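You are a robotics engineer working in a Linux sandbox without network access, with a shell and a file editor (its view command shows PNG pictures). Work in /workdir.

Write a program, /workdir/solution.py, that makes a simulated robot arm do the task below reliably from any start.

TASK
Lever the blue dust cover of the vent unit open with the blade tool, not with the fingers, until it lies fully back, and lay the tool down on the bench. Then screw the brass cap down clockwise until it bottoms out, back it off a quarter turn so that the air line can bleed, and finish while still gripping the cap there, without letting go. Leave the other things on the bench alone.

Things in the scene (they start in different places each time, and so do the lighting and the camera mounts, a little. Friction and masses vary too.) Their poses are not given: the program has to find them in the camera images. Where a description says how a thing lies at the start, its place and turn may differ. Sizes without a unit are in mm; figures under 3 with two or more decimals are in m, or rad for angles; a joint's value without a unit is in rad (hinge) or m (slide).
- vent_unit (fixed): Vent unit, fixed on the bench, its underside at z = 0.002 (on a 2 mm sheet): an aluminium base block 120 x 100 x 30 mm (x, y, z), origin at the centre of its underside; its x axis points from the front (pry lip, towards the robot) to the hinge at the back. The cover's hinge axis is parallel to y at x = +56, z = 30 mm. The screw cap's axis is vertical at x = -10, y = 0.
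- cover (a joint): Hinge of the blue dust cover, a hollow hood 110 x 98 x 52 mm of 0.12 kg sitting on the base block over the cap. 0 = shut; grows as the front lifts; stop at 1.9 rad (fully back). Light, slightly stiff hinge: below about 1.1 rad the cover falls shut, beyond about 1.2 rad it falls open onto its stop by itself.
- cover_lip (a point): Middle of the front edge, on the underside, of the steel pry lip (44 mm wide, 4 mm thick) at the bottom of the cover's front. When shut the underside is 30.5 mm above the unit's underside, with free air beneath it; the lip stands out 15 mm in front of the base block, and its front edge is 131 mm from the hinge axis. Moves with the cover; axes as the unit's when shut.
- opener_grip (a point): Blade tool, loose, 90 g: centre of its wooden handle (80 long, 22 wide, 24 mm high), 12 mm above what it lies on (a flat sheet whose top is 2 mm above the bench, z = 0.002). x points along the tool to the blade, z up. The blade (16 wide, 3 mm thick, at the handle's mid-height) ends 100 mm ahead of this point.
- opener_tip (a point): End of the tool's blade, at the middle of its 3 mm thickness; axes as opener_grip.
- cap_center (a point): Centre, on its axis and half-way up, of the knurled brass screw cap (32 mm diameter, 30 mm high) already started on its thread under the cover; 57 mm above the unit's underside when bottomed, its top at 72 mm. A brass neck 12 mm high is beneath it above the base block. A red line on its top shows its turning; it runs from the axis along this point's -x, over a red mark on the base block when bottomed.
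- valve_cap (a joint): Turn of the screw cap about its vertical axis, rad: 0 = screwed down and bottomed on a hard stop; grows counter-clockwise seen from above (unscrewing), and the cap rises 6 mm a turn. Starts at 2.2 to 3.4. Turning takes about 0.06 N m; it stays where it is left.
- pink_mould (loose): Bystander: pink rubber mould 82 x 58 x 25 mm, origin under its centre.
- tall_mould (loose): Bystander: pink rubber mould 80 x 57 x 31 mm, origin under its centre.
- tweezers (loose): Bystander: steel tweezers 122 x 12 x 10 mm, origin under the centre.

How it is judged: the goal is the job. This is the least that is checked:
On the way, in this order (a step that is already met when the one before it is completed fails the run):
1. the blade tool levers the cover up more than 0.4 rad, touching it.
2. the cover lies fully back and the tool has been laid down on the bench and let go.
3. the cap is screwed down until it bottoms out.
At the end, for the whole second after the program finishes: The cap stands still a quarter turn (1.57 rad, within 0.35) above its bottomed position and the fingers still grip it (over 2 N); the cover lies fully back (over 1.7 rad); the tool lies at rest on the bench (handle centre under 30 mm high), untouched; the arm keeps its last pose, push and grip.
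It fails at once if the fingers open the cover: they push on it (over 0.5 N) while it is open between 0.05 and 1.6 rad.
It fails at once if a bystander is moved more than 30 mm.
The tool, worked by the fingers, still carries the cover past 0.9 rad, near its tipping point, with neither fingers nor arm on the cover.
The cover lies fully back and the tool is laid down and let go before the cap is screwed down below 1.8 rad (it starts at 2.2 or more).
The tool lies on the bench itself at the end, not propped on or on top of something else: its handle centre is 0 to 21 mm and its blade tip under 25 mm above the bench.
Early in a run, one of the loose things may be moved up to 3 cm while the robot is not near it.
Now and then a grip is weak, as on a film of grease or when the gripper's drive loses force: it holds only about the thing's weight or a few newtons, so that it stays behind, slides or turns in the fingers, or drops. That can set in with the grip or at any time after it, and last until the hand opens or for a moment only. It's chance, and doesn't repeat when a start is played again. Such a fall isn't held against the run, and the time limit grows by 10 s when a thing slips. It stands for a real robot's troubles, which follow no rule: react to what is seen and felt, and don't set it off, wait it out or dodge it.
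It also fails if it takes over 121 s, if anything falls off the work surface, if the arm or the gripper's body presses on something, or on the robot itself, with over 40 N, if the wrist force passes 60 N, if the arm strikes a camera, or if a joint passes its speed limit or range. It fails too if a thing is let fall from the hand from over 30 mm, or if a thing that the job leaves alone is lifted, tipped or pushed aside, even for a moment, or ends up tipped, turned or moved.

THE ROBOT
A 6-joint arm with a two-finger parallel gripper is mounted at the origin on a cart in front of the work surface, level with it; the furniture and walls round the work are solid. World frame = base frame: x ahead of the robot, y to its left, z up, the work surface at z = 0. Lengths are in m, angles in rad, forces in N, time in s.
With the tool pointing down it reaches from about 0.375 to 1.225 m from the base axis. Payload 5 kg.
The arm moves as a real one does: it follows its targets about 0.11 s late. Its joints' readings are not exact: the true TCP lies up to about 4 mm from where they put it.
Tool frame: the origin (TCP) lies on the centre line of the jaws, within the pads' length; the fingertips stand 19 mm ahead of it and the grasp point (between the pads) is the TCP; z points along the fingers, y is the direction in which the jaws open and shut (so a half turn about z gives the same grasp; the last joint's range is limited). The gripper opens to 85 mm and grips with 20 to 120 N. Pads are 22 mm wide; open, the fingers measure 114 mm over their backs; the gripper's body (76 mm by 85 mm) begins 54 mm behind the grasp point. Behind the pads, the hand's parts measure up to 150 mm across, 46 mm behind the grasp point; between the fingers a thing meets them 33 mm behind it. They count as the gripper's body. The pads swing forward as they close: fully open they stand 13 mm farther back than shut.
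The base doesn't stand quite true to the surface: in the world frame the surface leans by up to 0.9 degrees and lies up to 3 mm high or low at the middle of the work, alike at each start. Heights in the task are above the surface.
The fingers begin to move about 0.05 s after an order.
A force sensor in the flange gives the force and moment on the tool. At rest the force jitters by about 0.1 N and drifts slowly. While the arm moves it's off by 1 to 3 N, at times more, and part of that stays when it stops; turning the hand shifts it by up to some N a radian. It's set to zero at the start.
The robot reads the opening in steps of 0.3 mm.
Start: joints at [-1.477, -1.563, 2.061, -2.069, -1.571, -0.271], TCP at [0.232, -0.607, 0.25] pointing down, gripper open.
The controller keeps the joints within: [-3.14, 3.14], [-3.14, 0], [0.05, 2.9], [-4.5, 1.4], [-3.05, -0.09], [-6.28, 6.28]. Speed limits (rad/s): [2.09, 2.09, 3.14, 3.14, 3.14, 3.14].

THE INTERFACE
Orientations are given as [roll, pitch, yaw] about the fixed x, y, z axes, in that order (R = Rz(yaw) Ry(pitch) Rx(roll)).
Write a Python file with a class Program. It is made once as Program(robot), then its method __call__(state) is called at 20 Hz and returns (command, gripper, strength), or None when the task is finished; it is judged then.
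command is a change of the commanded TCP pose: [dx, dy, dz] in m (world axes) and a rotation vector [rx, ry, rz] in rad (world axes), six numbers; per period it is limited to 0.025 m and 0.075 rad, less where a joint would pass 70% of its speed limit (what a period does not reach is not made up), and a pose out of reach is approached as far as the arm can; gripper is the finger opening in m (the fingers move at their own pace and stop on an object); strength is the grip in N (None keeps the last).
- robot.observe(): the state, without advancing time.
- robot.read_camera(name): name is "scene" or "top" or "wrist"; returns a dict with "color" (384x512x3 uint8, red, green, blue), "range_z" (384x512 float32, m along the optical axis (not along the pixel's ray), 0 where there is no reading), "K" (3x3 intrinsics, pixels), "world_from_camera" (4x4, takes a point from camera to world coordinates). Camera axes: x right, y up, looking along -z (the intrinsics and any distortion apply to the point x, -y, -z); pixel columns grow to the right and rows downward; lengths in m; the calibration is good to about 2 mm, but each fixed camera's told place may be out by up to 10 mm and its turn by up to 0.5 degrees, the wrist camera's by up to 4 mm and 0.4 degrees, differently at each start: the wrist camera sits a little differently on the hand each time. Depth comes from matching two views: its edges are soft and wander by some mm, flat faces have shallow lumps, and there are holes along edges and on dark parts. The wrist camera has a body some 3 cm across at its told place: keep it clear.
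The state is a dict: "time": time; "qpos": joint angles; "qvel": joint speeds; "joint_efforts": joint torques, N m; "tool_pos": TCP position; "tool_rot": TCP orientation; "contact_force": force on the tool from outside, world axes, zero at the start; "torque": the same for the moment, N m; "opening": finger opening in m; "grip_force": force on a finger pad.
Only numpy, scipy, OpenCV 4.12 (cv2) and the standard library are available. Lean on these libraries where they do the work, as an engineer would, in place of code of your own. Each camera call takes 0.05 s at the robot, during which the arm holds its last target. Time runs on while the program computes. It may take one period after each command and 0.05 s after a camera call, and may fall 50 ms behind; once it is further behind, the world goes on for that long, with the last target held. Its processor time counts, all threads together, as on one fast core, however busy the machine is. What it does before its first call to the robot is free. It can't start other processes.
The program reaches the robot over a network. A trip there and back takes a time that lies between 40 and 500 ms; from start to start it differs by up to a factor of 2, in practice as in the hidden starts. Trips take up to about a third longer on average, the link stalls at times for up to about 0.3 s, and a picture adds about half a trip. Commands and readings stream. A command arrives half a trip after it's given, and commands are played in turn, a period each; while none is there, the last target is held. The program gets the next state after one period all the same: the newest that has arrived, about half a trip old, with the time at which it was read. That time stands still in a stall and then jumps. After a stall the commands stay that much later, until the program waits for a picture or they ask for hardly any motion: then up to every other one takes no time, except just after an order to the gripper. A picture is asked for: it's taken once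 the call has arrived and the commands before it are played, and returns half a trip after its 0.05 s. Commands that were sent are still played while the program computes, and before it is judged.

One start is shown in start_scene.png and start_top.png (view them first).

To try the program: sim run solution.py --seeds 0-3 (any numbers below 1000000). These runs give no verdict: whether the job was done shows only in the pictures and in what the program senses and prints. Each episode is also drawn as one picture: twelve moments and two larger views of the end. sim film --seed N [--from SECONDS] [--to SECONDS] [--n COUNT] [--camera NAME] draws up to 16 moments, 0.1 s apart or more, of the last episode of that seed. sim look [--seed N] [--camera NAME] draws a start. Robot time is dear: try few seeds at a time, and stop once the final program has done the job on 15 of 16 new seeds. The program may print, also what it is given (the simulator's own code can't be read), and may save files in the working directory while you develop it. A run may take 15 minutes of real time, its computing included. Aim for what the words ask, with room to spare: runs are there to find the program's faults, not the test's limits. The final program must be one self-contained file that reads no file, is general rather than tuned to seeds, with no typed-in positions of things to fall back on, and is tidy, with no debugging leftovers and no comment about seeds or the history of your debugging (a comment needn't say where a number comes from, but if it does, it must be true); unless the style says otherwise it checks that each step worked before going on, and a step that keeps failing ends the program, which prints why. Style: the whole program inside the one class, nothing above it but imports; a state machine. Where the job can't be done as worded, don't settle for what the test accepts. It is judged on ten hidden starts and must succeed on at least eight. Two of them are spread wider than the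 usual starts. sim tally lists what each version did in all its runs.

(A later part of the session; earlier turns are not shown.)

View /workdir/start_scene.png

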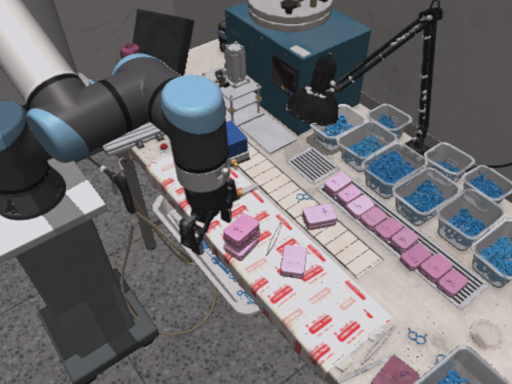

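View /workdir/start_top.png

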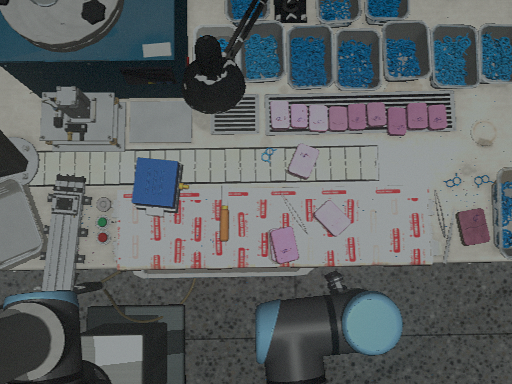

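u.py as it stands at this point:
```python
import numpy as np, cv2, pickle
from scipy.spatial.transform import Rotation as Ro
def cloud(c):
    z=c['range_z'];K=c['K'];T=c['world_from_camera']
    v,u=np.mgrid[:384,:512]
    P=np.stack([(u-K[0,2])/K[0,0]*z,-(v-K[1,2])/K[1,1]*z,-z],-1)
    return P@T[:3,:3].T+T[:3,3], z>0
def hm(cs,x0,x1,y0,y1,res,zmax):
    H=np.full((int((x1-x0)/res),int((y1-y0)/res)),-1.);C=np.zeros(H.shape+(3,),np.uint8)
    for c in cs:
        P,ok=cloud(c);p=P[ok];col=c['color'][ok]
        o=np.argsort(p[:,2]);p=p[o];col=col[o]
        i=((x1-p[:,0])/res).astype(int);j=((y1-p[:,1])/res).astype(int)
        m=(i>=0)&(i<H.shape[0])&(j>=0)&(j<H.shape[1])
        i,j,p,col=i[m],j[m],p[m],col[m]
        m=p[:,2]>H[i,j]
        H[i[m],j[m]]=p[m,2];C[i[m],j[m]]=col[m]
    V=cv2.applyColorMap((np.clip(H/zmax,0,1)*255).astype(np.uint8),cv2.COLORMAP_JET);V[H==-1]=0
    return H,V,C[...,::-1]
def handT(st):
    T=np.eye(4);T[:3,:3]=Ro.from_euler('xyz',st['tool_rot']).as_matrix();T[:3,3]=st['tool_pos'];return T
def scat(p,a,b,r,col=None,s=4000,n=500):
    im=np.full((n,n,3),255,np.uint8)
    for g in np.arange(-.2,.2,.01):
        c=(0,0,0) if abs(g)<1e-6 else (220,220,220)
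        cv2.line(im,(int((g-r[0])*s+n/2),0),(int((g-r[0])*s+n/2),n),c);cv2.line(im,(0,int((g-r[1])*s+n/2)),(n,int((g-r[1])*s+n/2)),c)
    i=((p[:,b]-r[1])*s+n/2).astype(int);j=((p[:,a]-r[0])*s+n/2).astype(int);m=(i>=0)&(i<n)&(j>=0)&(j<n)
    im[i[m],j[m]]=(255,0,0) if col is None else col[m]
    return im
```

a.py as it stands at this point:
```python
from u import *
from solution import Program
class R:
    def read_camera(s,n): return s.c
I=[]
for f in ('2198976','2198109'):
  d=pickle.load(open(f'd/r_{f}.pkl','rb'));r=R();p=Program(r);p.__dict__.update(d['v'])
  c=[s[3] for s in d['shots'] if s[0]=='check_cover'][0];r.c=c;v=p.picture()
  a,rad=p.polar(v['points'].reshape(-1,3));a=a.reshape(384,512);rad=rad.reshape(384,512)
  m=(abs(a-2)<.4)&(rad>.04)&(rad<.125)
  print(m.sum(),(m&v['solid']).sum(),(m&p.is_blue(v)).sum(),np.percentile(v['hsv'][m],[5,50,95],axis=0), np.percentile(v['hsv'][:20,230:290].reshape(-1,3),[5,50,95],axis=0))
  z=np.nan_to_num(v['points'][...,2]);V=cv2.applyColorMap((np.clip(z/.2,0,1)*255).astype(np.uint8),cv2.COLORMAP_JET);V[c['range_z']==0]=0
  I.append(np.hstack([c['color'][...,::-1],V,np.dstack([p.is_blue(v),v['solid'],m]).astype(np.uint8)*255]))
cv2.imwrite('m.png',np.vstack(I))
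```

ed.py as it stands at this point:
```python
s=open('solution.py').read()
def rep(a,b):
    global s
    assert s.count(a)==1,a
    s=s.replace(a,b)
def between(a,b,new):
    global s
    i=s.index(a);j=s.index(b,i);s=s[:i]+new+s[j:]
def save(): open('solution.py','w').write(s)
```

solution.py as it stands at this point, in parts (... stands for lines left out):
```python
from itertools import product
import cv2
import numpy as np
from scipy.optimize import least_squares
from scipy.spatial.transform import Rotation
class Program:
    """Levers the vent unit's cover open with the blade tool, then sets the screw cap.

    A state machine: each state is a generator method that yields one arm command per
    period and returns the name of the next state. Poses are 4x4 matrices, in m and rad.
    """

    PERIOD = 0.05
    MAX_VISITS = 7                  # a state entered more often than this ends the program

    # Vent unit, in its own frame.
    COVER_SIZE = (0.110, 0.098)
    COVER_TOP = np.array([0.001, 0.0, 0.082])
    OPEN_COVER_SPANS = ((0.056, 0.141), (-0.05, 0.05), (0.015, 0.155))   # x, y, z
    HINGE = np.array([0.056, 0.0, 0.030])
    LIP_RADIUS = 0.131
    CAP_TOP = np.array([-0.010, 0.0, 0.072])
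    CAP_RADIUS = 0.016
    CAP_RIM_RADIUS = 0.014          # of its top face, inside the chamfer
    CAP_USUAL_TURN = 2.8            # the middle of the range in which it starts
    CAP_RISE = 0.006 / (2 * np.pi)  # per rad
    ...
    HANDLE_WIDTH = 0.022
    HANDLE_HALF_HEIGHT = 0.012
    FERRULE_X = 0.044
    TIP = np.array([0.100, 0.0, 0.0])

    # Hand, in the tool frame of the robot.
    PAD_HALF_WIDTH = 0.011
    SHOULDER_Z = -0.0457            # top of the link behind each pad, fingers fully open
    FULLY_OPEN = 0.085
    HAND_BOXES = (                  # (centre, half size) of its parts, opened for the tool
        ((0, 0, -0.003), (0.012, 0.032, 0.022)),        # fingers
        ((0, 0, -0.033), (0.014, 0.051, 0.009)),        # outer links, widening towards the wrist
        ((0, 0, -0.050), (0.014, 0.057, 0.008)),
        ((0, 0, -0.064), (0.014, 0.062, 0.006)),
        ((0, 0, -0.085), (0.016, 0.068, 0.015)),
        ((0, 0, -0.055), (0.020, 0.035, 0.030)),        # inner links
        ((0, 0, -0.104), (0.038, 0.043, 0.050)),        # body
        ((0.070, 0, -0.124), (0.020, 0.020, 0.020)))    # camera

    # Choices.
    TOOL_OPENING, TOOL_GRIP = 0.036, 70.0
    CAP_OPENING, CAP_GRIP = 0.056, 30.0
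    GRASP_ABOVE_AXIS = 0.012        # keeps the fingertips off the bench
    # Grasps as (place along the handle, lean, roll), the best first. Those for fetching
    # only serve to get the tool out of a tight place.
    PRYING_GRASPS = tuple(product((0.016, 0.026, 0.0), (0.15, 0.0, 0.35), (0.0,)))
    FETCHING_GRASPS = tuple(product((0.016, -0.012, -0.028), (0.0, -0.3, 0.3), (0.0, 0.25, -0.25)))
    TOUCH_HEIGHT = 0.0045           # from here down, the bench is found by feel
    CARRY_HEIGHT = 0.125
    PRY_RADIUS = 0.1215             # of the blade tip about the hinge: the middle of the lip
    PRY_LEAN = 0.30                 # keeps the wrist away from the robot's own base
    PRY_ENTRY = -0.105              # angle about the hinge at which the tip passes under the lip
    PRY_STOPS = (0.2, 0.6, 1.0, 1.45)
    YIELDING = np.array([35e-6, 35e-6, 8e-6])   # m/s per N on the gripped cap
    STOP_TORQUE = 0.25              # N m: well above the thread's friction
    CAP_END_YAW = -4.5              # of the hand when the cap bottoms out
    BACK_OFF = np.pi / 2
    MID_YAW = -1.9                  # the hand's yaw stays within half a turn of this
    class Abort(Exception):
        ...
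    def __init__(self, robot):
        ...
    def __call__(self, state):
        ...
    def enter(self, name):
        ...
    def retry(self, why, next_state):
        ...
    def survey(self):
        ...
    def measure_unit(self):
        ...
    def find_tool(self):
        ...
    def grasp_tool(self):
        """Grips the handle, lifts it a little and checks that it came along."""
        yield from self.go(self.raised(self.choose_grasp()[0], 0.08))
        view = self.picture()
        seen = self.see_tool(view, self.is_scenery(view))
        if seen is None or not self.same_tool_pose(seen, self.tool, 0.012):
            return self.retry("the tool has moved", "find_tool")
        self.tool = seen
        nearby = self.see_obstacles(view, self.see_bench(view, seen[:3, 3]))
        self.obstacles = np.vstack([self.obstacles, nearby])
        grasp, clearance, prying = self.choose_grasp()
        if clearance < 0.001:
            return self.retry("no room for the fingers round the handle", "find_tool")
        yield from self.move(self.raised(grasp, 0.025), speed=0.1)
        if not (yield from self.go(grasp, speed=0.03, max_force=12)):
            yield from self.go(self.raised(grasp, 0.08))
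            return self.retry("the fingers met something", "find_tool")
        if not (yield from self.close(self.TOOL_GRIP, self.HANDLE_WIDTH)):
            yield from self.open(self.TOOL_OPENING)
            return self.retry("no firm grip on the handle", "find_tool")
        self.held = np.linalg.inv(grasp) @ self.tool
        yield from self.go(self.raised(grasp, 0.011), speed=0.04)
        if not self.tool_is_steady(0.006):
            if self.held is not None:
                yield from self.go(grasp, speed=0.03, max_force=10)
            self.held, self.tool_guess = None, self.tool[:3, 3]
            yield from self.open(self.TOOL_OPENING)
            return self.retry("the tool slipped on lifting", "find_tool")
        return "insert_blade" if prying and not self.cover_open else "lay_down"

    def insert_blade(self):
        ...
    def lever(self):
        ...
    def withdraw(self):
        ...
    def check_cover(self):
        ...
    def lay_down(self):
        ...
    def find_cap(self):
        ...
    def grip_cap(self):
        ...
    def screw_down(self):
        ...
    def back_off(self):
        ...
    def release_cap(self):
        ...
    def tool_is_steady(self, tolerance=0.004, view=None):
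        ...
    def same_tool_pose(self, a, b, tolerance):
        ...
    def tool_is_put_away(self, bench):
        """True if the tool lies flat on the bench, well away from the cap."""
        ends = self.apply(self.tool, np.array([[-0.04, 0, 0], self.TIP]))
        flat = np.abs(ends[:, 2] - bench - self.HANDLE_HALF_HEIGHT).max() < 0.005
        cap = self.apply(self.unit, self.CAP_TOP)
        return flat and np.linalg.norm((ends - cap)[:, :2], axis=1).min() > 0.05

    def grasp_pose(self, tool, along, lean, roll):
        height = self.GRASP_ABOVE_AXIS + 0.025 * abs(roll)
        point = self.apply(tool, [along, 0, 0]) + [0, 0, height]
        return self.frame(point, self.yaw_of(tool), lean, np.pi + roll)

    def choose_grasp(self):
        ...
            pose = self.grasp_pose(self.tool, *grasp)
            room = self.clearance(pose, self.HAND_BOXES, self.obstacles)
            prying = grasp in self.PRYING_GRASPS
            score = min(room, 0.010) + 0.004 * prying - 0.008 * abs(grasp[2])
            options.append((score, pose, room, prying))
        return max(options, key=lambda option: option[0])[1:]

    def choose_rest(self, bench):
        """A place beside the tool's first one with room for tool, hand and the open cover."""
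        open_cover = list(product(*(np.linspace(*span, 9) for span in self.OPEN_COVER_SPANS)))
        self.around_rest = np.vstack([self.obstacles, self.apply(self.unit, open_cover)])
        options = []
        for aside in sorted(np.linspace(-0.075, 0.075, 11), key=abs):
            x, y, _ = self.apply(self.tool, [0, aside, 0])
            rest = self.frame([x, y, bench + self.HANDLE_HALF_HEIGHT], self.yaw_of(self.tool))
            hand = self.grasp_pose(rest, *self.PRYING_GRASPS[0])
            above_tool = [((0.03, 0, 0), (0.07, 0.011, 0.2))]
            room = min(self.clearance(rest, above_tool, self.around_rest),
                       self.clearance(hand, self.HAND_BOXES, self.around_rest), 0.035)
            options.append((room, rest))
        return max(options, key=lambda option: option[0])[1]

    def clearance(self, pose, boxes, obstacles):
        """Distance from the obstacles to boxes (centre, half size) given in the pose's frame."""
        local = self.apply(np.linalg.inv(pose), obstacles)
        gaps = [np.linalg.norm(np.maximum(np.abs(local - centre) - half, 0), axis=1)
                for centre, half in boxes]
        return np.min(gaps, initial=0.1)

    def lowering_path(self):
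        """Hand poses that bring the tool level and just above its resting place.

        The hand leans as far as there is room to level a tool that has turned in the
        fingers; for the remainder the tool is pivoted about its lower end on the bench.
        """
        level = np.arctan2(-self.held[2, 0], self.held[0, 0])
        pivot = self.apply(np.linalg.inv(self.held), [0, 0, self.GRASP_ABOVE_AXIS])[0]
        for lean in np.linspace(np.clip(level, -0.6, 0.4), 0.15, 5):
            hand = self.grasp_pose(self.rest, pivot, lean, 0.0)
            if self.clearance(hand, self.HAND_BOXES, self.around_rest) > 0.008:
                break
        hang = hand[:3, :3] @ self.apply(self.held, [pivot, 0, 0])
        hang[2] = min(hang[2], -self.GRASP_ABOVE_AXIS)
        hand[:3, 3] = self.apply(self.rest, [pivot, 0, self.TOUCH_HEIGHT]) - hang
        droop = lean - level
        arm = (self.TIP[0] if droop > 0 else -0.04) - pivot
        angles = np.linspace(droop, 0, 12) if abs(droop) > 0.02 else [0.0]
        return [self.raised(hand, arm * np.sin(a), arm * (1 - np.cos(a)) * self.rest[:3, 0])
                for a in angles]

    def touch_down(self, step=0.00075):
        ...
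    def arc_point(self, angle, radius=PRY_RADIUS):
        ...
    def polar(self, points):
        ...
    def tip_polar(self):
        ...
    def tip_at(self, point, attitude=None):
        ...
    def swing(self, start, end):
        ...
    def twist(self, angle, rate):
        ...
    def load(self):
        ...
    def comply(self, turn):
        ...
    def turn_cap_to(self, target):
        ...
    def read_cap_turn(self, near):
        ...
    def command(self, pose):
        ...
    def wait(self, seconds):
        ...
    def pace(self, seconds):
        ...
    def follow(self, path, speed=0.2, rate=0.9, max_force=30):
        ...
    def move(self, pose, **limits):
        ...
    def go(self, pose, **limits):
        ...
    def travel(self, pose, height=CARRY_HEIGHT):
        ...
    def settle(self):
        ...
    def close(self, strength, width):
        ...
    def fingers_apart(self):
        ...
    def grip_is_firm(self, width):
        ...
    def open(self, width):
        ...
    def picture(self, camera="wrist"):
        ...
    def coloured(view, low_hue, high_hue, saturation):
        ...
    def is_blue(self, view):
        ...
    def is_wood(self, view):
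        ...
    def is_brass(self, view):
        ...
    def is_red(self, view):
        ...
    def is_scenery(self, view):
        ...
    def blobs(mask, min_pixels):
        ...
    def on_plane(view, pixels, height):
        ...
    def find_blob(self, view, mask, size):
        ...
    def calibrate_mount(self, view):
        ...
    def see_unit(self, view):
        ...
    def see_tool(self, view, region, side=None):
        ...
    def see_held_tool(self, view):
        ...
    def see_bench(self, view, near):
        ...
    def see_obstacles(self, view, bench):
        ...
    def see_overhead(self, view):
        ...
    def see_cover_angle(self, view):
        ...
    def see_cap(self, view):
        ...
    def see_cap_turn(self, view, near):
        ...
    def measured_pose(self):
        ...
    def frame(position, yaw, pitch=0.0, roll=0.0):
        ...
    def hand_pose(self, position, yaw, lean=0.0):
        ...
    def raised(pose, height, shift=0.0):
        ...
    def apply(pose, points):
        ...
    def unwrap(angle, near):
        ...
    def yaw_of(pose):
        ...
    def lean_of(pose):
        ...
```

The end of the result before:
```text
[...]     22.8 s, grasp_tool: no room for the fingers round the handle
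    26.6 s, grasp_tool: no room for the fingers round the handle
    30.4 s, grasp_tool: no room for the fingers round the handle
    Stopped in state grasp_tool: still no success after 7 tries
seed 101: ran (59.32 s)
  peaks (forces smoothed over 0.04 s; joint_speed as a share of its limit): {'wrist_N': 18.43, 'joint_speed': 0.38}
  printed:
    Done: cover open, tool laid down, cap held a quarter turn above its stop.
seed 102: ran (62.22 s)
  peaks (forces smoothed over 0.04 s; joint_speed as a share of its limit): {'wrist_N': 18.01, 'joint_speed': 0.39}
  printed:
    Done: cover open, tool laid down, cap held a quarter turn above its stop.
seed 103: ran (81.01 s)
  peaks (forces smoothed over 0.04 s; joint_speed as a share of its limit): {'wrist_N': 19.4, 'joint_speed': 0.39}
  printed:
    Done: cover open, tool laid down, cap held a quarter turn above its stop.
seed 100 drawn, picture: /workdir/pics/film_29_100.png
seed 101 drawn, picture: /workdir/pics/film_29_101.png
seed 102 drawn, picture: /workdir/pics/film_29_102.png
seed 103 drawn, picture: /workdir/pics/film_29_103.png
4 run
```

```bash
cd /workdir; sed -i 's/^    MAX_VISITS = 7 /    MAX_VISITS = 7 /' solution.py; python3 mk.py; sed -i 's/MAX_VISITS = 7 /MAX_VISITS = 1 /' dbg.py; sim run dbg.py --seeds 100 | tee o.txt; f=$(grep -o 'd/r_.*pkl' o.txt); cat > a.py <<'E'
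import sys
from u import *
from solution import Program
np.set_printoptions(precision=4,suppress=True)
d=pickle.load(open(sys.argv[1],'rb'));p=Program(None);p.__dict__.update(d['v'])
Q=p.apply(np.linalg.inv(p.tool),p.obstacles);Q[:,2]*=-1
a=np.hstack([scat(Q,1,0,(0,.03),s=2000,n=768),scat(Q,1,2,(0,-.03),s=2000,n=768)]);a=cv2.erode(a,np.ones((2,2)))
b=np.hstack([d['shots'][i][3]['color'][...,::-1] for i in (0,4,5)])
cv2.imwrite('m2.png',np.vstack([a,b]))
E
python3 a.py $f
```

View /workdir/m2.png

```text
seed 100: ran (11.81 s, 0.23 s of it while the program computed)
  peaks (forces smoothed over 0.04 s; joint_speed as a share of its limit): {'wrist_N': 3.17, 'joint_speed': 0.28}
  printed:
    0.0 survey 
    0.2 measure_unit 
       3.4 calibrate_mount [-0.0026  0.0003 -0.0012]
       3.4 see_unit (array([ 0.4974, -0.2454, -0.0028]), -0.387)
    3.4 find_tool 
    5.8 grasp_tool (array([ 0.5171, -0.3525,  0.0097]), 0.08, 0.04, (0.008363910768873682, False), array([-2.8916, -0.3   ,  0.0834]), array([ 0.5234, -0.4272,  0.0094]))
    7.7 s, grasp_tool: no room for the fingers round the handle
    7.7 find_tool 
    9.8 grasp_tool (array([ 0.5166, -0.351 ,  0.0095]), 0.08, 0.037, (0.008740263001822665, False), array([-2.8916, -0.3   ,  0.0779]), array([ 0.5234, -0.4272,  0.0094]))
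    Stopped in state grasp_tool: still no success after 1 tries
    /workdir/d/r_220321444.pkl
seed 100 drawn, picture: /workdir/pics/film_30_100.png
1 run
```

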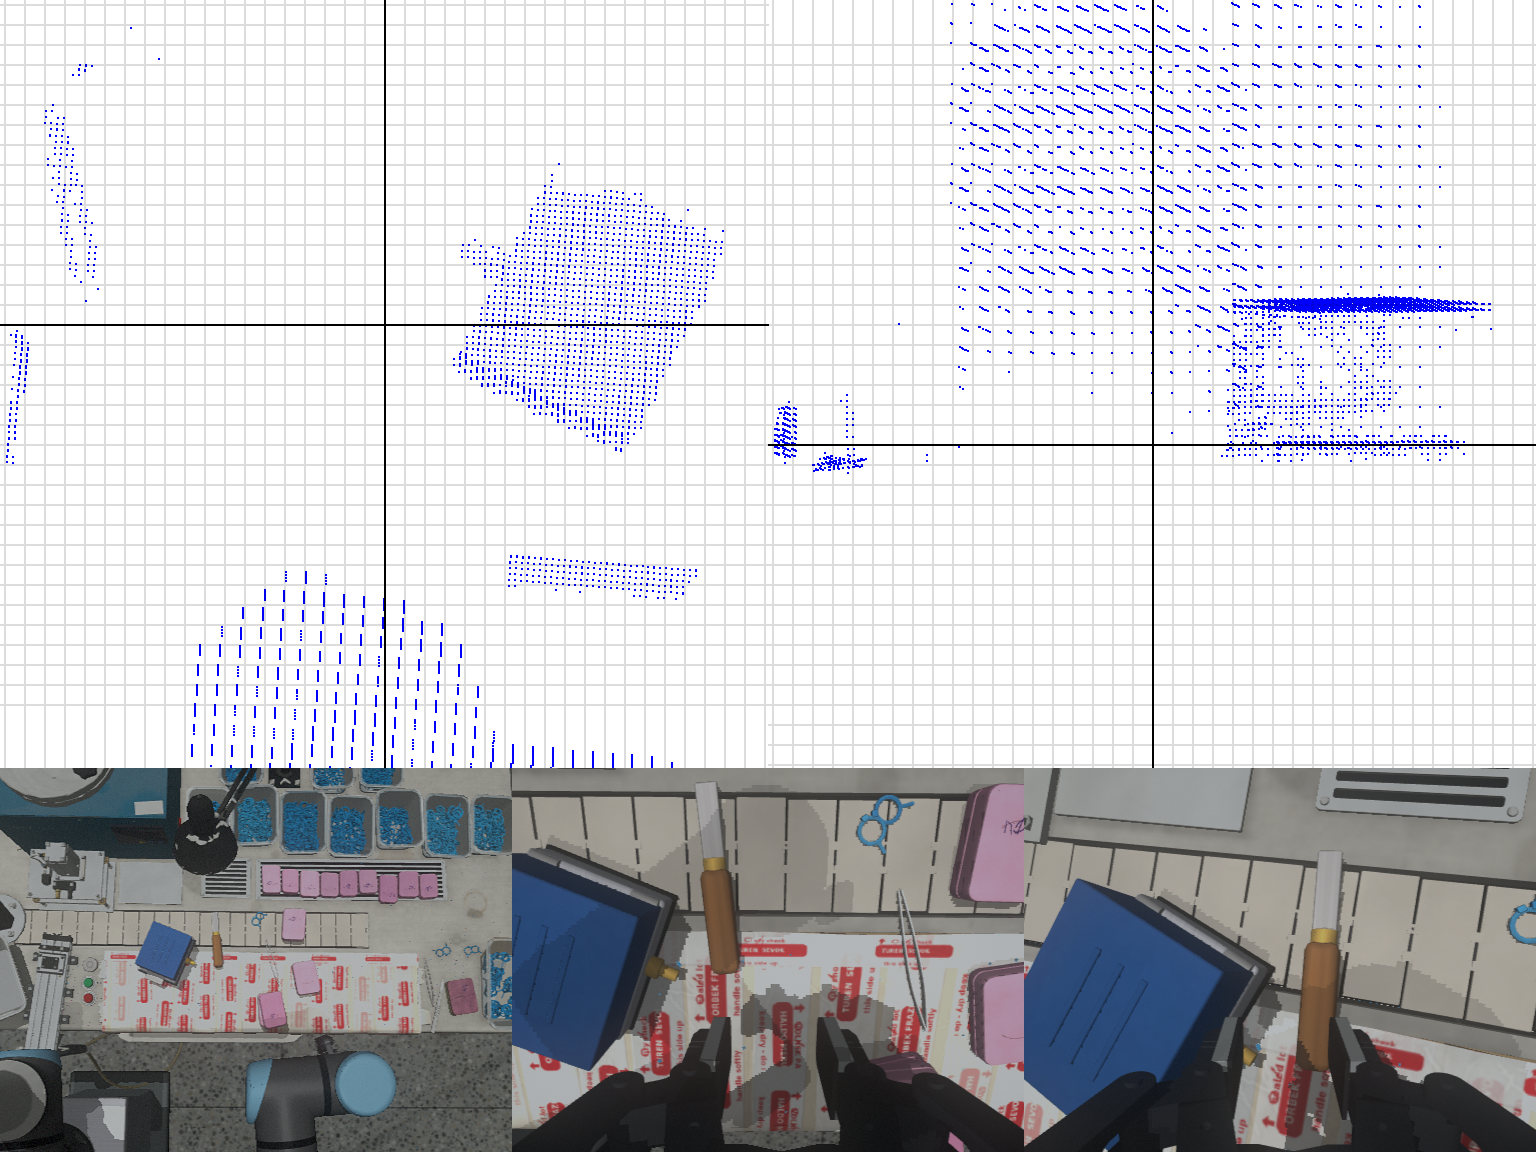

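```bash
cd /workdir; cat > a.py <<'E'
import sys
from u import *
from solution import Program
np.set_printoptions(precision=4,suppress=True)
class R:
    def read_camera(s,n): return s.c
d=pickle.load(open('d/r_220321444.pkl','rb'));r=R();p=Program(r);p.__dict__.update(d['v'])
r.c=d['shots'][5][3];v=p.picture();p.tool=p.see_tool(v,p.is_scenery(v));b=p.see_bench(v,p.tool[:3,3]);print(b,p.tool[:3,3],p.lean_of(p.tool))
o=p.see_obstacles(v,b)
Q=p.apply(np.linalg.inv(p.tool),o);print(Q[abs(Q[:,1])<.034]);Q[:,2]*=-1
a=np.hstack([scat(Q,1,0,(0,.03),s=2000,n=512),scat(Q,1,2,(0,-.03),s=2000,n=512)]);a=cv2.erode(a,np.ones((2,2)))
im=r.c['color'][...,::-1].copy();m=v['solid']&p.is_scenery(v)&(v['points'][...,2]>b+.004);im2=im.copy();im2[m]=(0,255,0)
cv2.imwrite('m2.png',np.vstack([a,np.hstack([im,im2])]))
E
python3 a.py
```

View /workdir/m2.png

```text
-0.0027913898 [ 0.5166 -0.3516  0.0099] 0.03695197481607723
[]
```

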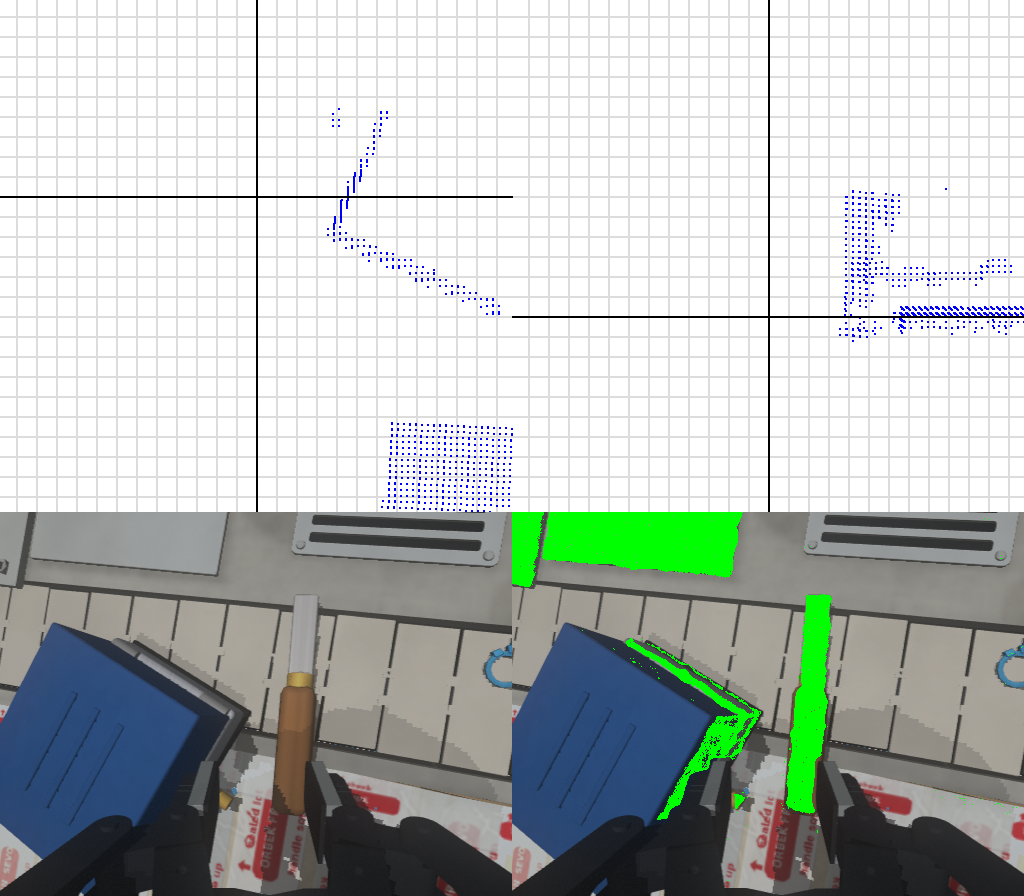

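```bash
cd /workdir; cat >> a.py <<'E'
print(p.choose_grasp()[1:])
old=p.obstacles;p.obstacles=o;print(p.choose_grasp()[1:])
r.c=d['shots'][4][3];v=p.picture();T=p.tool;p.tool=p.see_tool(v,p.is_scenery(v));o1=p.see_obstacles(v,p.see_bench(v,p.tool[:3,3]));p.tool=T
for name,ob in (('first',o1),('close',o),('over',p.overhead)):
  g=p.grasp_pose(p.tool,-.028,-.3,.25);print(name,[round(p.clearance(g,[b],ob),4) for b in p.HAND_BOXES])
p.obstacles=np.vstack([o1,o,p.overhead]);print(p.choose_grasp()[1:])
for g in p.FETCHING_GRASPS: print(g,round(p.clearance(p.grasp_pose(p.tool,*g),p.HAND_BOXES,p.obstacles),4))
E
python3 a.py
```

```text
-0.0027913898 [ 0.5166 -0.3516  0.0099] 0.03695197481607723
[]
(np.float64(0.008502293805790633), False)
(np.float64(0.003788359011334812), True)
first [np.float64(0.0007), np.float64(0.0132), np.float64(0.0157), np.float64(0.0266), np.float64(0.0353), np.float64(0.0242), np.float64(0.0295), np.float64(0.0831)]
close [np.float64(0.0026), np.float64(0.0133), np.float64(0.0197), np.float64(0.0324), np.float64(0.0433), np.float64(0.0239), np.float64(0.0348), np.float64(0.0896)]
over [np.float64(0.1), np.float64(0.1), np.float64(0.1), np.float64(0.1), np.float64(0.1), np.float64(0.1), np.float64(0.1), np.float64(0.1)]
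(np.float64(0.0), True)
(0.016, 0.0, 0.0) 0.0
(0.016, 0.0, 0.25) 0.0
(0.016, 0.0, -0.25) 0.0
(0.016, -0.3, 0.0) 0.0
(0.016, -0.3, 0.25) 0.0
(0.016, -0.3, -0.25) 0.0
(0.016, 0.3, 0.0) 0.0
(0.016, 0.3, 0.25) 0.0
(0.016, 0.3, -0.25) 0.0
(-0.012, 0.0, 0.0) 0.0
(-0.012, 0.0, 0.25) 0.0022
(-0.012, 0.0, -0.25) 0.0
(-0.012, -0.3, 0.0) 0.0
(-0.012, -0.3, 0.25) 0.0058
(-0.012, -0.3, -0.25) 0.0
(-0.012, 0.3, 0.0) 0.0
(-0.012, 0.3, 0.25) 0.0
(-0.012, 0.3, -0.25) 0.0
(-0.028, 0.0, 0.0) 0.0
(-0.028, 0.0, 0.25) 0.0025
(-0.028, 0.0, -0.25) 0.0
(-0.028, -0.3, 0.0) 0.0016
(-0.028, -0.3, 0.25) 0.0007
(-0.028, -0.3, -0.25) 0.0
(-0.028, 0.3, 0.0) 0.0
(-0.028, 0.3, 0.25) 0.0008
(-0.028, 0.3, -0.25) 0.0
```

```bash
cd /workdir; python3 - <<'E'
from ed import *
between("    # Grasps as (place","    TOUCH_HEIGHT",'''    # Grasps as (place along the handle, lean, (roll, offset across the handle)), the best
    # first. Those for fetching only serve to get the tool out of a tight place.
    PRYING_GRASPS = tuple(product((0.016, 0.026, 0.0), (0.15, 0.0, 0.35), [(0.0, 0.0)]))
    FETCHING_GRASPS = tuple(product(
        (0.016, 0.0, -0.01, -0.02, -0.03, 0.028), (0.0, -0.25, 0.25, -0.5),
        [(0.0, 0.004), (0.0, -0.004), (0.25, -0.006), (-0.25, 0.006)]))
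''')
rep("        ((0, 0, -0.003), (0.012, 0.032, 0.022)),        # fingers\n","        ((0, 0, 0.014), (0.011, 0.028, 0.004)),         # fingertips\n        ((0, 0, -0.007), (0.012, 0.032, 0.017)),        # fingers\n")
between("    def grasp_pose","    def choose_rest",'''    def grasp_pose(self, tool, along, lean, sideways=(0.0, 0.0)):
        """Hand pose on the handle, raised by as much as a tilt lowers a fingertip's corner."""
        roll, across = sideways
        height = self.GRASP_ABOVE_AXIS + 0.025 * abs(roll)
        point = self.apply(tool, [along, across, 0]) + [0, 0, height]
        return self.frame(point, self.yaw_of(tool), lean, np.pi + roll)

    def choose_grasp(self):
        """The best grasp with room to spare: its pose, clearance and whether it suits prying."""
        upright = [grasp for grasp in self.FETCHING_GRASPS if grasp[2][0] == 0]
        for grasps, needed in ((self.PRYING_GRASPS, 0.006), (upright, 0.006),
                               (self.FETCHING_GRASPS, 0.0)):
            best, most = None, -1.0
            for grasp in grasps:
                pose = self.grasp_pose(self.tool, *grasp)
                room = self.clearance(pose, self.HAND_BOXES, self.obstacles)
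                if room > most:
                    best, most = pose, room
                if room > 0.010:
                    break
            if most >= needed:
                return best, most, grasps is self.PRYING_GRASPS

''')
rep('''raised by as much as a tilt lowers a fingertip's corner."""''','''raised by as much as the roll lowers a fingertip."""''')
rep("self.grasp_pose(self.rest, pivot, lean, 0.0)","self.grasp_pose(self.rest, pivot, lean)")
between("        local = self.apply(np.linalg.inv(pose), obstacles)","    def lowering_path",'''        centres, halves = np.array(boxes).transpose(1, 0, 2)
        local = self.apply(np.linalg.inv(pose), obstacles)
        reach = (np.abs(centres) + halves).max(axis=0) + self.AMPLE_ROOM
        local = local[(np.abs(local) < reach).all(axis=1)]
        gaps = np.maximum(np.abs(local[:, None] - centres) - halves, 0)
        return np.sqrt(np.einsum("ijk,ijk->ij", gaps, gaps).min(initial=self.AMPLE_ROOM ** 2))

''')
rep("self.around_rest), 0.035)","self.around_rest))")
rep("    TOUCH_HEIGHT =","    AMPLE_ROOM = 0.035              # a larger clearance counts as no better\n    TOUCH_HEIGHT =")
rep('''        self.held = np.linalg.inv(grasp) @ self.tool
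''','''        self.held = np.linalg.inv(grasp) @ self.tool
        self.held[1, 3] = 0.0           # the jaws have centred it
''')
save()
E
cat > mc.py <<'E'
from u import *
from solution import Program
import time
np.set_printoptions(precision=4,suppress=True)
class R:
    def read_camera(s,n): return s.c
for f in ('r_220321444','r_2188990'):
  d=pickle.load(open(f'd/{f}.pkl','rb'));r=R();p=Program(r);p.__dict__.update(d['v']);O=[]
  for k in (4,5):
    r.c=d['shots'][k][3];v=p.picture();p.tool=p.see_tool(v,p.is_scenery(v));O.append(p.see_obstacles(v,p.see_bench(v,p.tool[:3,3])))
  p.obstacles=np.vstack(O+([p.overhead] if p.overhead is not None else []))
  t=time.time();g,c,pr=p.choose_grasp();print(p.apply(np.linalg.inv(p.tool),g[:3,3]),Ro.from_matrix(g[:3,:3]).as_euler('xyz'),c,pr,time.time()-t)
  L=p.apply(np.linalg.inv(p.unit),p.obstacles);n=L[(L[:,1]<-.056)&(L[:,1]>-.1)&(abs(L[:,0])<.05)];print('nipple',n.min(0),n.max(0))
def box(lo,hi):
    g=np.stack(np.meshgrid(*[np.linspace(a,b,int((b-a)/.004)+2) for a,b in zip(lo,hi)]),-1).reshape(-1,3)
    return g[((g==np.array(lo))[:,:2].any(1))|((g==np.array(hi)).any(1))]
U=np.vstack([box((-.06,-.05,0),(.06,.05,.03)),box((-.054,-.049,.03),(.056,.049,.082)),box((-.008,-.078,.008),(.008,-.05,.022)),box((-.075,-.022,.03),(-.054,.022,.035))]);U=U[U[:,1]<0]
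S=p.apply(p.frame([.35,-.5,0],.2),box((-.043,-.032,0),(.043,.032,.077)))
rg=np.random.default_rng(0);res=[]
while len(res)<400:
    p.unit=p.frame([rg.uniform(.475,.535),rg.uniform(-.27,-.17),0],rg.uniform(-.46,0));p.tool=p.frame([rg.uniform(.37,.53),rg.uniform(-.43,-.32),.012],rg.uniform(-.45,.35))
    p.obstacles=np.vstack([p.apply(p.unit,U),S]);gap=p.clearance(p.tool,[((.03,0,0),(.07,.011,.1))],p.obstacles)
    if gap<.01: continue
    g,c,pr=p.choose_grasp();res.append((gap,c,pr))
res=np.array(res);print('prying',res[:,2].mean(),'<1mm',(res[:,1]<.001).mean(),'<3mm',(res[:,1]<.003).mean(),res[res[:,1]<.003,0])
E
python3 mc.py
```

```text
[-0.0304 -0.004   0.012 ] [ 3.1416 -0.5     0.0429] 0.007099610135953921 False 0.06763052940368652
nipple [-0.0011 -0.0738  0.0058] [ 0.0139 -0.0565  0.0268]
[-0.03  -0.004  0.012] [ 3.1416 -0.5     0.2584] 0.014894130374112817 False 0.057816267013549805
nipple [-0.0034 -0.0742  0.0124] [ 0.0118 -0.0562  0.0244]
prying 0.91 <1mm 0.0 <3mm 0.0 []
```

```bash
cd /workdir; python3 - <<'E'
from ed import *
between('''        """Hand pose on the handle,''',"        return self.frame(point",'''        """Hand pose on the handle with the fingertips' lowest corner just clear of the bench."""
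        roll, across = sideways
        downward = np.abs(self.frame(np.zeros(3), 0.0, lean, roll)[2, :3])
        height = downward @ self.FINGERTIP_CORNER + self.FINGERTIP_GAP - self.HANDLE_HALF_HEIGHT
        point = self.apply(tool, [along, across, 0]) + [0, 0, height]
''')
rep("    GRASP_ABOVE_AXIS = 0.012        # keeps the fingertips off the bench\n","    FINGERTIP_GAP = 0.0048          # to the bench when the handle is gripped\n")
rep("    FULLY_OPEN = 0.085\n","    FULLY_OPEN = 0.085\n    FINGERTIP_CORNER = np.array([0.011, 0.027, 0.018])  # opened for the tool\n    PINCH = np.array([0.0, 0.0, 0.011])                 # where the handle's axis crosses the pads\n")
rep("np.linalg.inv(self.held), [0, 0, self.GRASP_ABOVE_AXIS])","np.linalg.inv(self.held), self.PINCH)")
rep("-self.GRASP_ABOVE_AXIS)","-self.PINCH[2])")
save()
E
grep -n GRASP_ABOVE solution.py; awk 'length>100' solution.py; python3 mc.py; python3 mk.py; cat > inj5.py <<'E'

P0=Program
class Program(P0):
    def choose_grasp(s):
        if s.visits['lay_down']==0 and abs(s.unit[1,3]+.2454)>.002:
            return s.grasp_pose(s.tool,-0.02,-0.25,(0.25,-0.006)),0.02,False
        return super().choose_grasp()
E
python3 mk.py inj5.py; sim run dbg.py --seeds 100-101 | grep -v -e calibrate -e survey -e measure_unit
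```

```text
[-0.0305 -0.004   0.0139] [ 3.1416 -0.5     0.0429] 0.007099610135953921 False 0.0685262680053711
nipple [-0.0011 -0.0738  0.0058] [ 0.0139 -0.0565  0.0268]
[-0.03   -0.004   0.0139] [ 3.1416 -0.5     0.2584] 0.015485152000131917 False 0.06134533882141113
nipple [-0.0034 -0.0742  0.0124] [ 0.0118 -0.0562  0.0244]
prying 0.91 <1mm 0.0 <3mm 0.0 []
seed 100: ran (92.94 s)
  peaks (forces smoothed over 0.04 s; joint_speed as a share of its limit): {'wrist_N': 13.04, 'joint_speed': 0.37}
  printed:
       3.4 see_unit (array([ 0.4974, -0.2454, -0.0028]), -0.387)
    3.4 find_tool 
    5.8 grasp_tool (array([ 0.5171, -0.3525,  0.0097]), 0.08, 0.04, (0.00947971376463877, False), array([ 3.1416, -0.5   ,  0.0834]), array([ 0.5234, -0.4272,  0.0094]))
       12.1 see_held_tool (array([0.0995, 0.0001, 0.0881]), -0.539, 8, 0.0218)
    14.2 s, grasp_tool: the tool slipped on lifting
    14.2 find_tool 
    16.4 grasp_tool (array([ 0.5169, -0.3549,  0.0094]), 0.08, 0.039, (0.012028775414157394, False), array([ 3.1416, -0.5   ,  0.0815]), array([ 0.5234, -0.4272,  0.0094]))
       22.7 see_held_tool (array([ 0.0969, -0.0005,  0.074 ]), -0.535, 68, 0.0204)
    23.2 lay_down 
       25.9 see_held_tool (array([0.087 , 0.    , 0.0865]), -0.644, 73, 0.0201)
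    31.2 find_tool 
    33.4 grasp_tool (array([ 0.5228, -0.4265,  0.0098]), 0.08, 0.036, (0.024519199359727153, True), array([3.1416, 0.    , 0.0755]), array([ 0.5234, -0.4272,  0.0094]))
       39.5 see_held_tool (array([ 0.0842, -0.0003,  0.0144]), -0.038, 69, 0.0207)
    40.0 insert_blade 
       44.0 see_held_tool (array([ 0.0843, -0.0001,  0.0142]), -0.036, 69, 0.0207)
    47.3 lever 
       48.6 see_held_tool (array([ 0.0843, -0.0001,  0.0142]), -0.037, 69, 0.0207)
       50.7 see_held_tool (array([ 0.0843, -0.0002,  0.0145]), -0.04, 69, 0.0207)
       52.8 see_held_tool (array([ 0.0843, -0.0001,  0.0144]), -0.039, 69, 0.0207)
       55.0 see_held_tool (array([ 0.0843, -0.0001,  0.0143]), -0.037, 69, 0.0207)
    55.5 check_cover 
       57.3 see_cover_angle 1.916
       57.3 see_held_tool (array([ 0.0843, -0.0002,  0.0142]), -0.036, 69, 0.0207)
    57.8 lay_down 
       60.5 see_held_tool (array([ 0.0843, -0.0002,  0.0144]), -0.038, 69, 0.0207)
    66.3 find_tool 
    68.2 find_cap (array([ 0.5235, -0.4275,  0.0099]), 0.09, 0.034, (0.024115380551957513, True), array([3.1416, 0.    , 0.0919]), array([ 0.5234, -0.4272,  0.0094]))
       72.5 see_cap (array([ 0.4879, -0.2415,  0.0719]), array([-0.0103,  0.    ,  0.0747]))
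       72.5 see_cap_turn 3.031
    72.5 grip_cap 
    76.1 screw_down 
       81.7 see_cap_turn 0.186
       84.8 see_cap_turn -0.027
    84.8 back_off 
       88.9 see_cap_turn 1.496
       90.3 see_cap_turn 1.541
    Done: cover open, tool laid down, cap held a quarter turn above its stop.
    /workdir/d/r_220546465.pkl
seed 101: ran (74.01 s)
  peaks (forces smoothed over 0.04 s; joint_speed as a share of its limit): {'wrist_N': 21.48, 'joint_speed': 0.38}
  printed:
       3.2 see_unit (array([ 0.4946, -0.1879, -0.0029]), -0.141)
    3.2 find_tool 
    5.4 grasp_tool (array([ 0.4216, -0.3271,  0.0103]), 0.03, 0.003, (0.02, False), array([-2.8916, -0.25  ,  0.0287]), array([ 0.422 , -0.3421,  0.0105]))
       10.9 see_held_tool (array([0.1118, 0.0008, 0.0501]), -0.261, 66, 0.0209)
    11.3 lay_down 
       13.7 see_held_tool (array([0.1118, 0.0007, 0.0503]), -0.263, 66, 0.0209)
    18.3 find_tool 
    20.0 grasp_tool (array([ 0.4212, -0.3431,  0.0102]), 0.0, 0.006, (0.035, True), array([3.1416, 0.15  , 0.0027]), array([ 0.422 , -0.3421,  0.0105]))
       25.5 see_held_tool (array([0.0854, 0.    , 0.0005]), 0.144, 69, 0.0204)
    25.9 insert_blade 
       29.2 see_held_tool (array([ 0.0854, -0.    ,  0.0005]), 0.144, 69, 0.0204)
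    32.1 lever 
       33.3 see_held_tool (array([0.0854, 0.0001, 0.0007]), 0.142, 69, 0.0204)
       35.1 see_held_tool (array([0.0854, 0.0001, 0.0005]), 0.144, 69, 0.0204)
       36.9 see_held_tool (array([0.0854, 0.    , 0.0005]), 0.144, 69, 0.0204)
       38.7 see_held_tool (array([0.0856, 0.    , 0.0008]), 0.141, 69, 0.0204)
    39.1 check_cover 
       40.8 see_cover_angle 1.918
       40.8 see_held_tool (array([0.0855, 0.    , 0.0006]), 0.143, 69, 0.0204)
    41.1 lay_down 
       43.5 see_held_tool (array([0.0855, 0.0001, 0.0007]), 0.142, 69, 0.0204)
    47.8 find_tool 
    49.5 find_cap (array([ 0.4211, -0.3417,  0.0103]), 0.01, 0.005, (0.035, True), array([3.1416, 0.15  , 0.0144]), array([ 0.422 , -0.3421,  0.0105]))
       53.6 see_cap (array([ 0.4848, -0.1868,  0.0719]), array([-0.0098, -0.0003,  0.0749]))
       53.6 see_cap_turn 3.358
    53.6 grip_cap 
    57.1 screw_down 
       63.3 see_cap_turn 0.215
       66.4 see_cap_turn -0.015
    66.4 back_off 
       70.3 see_cap_turn 1.508
       71.6 see_cap_turn 1.557
    Done: cover open, tool laid down, cap held a quarter turn above its stop.
    /workdir/d/r_220515691.pkl
seed 100 drawn, picture: /workdir/pics/film_32_100.png
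seed 101 drawn, picture: /workdir/pics/film_32_101.png
2 run
```

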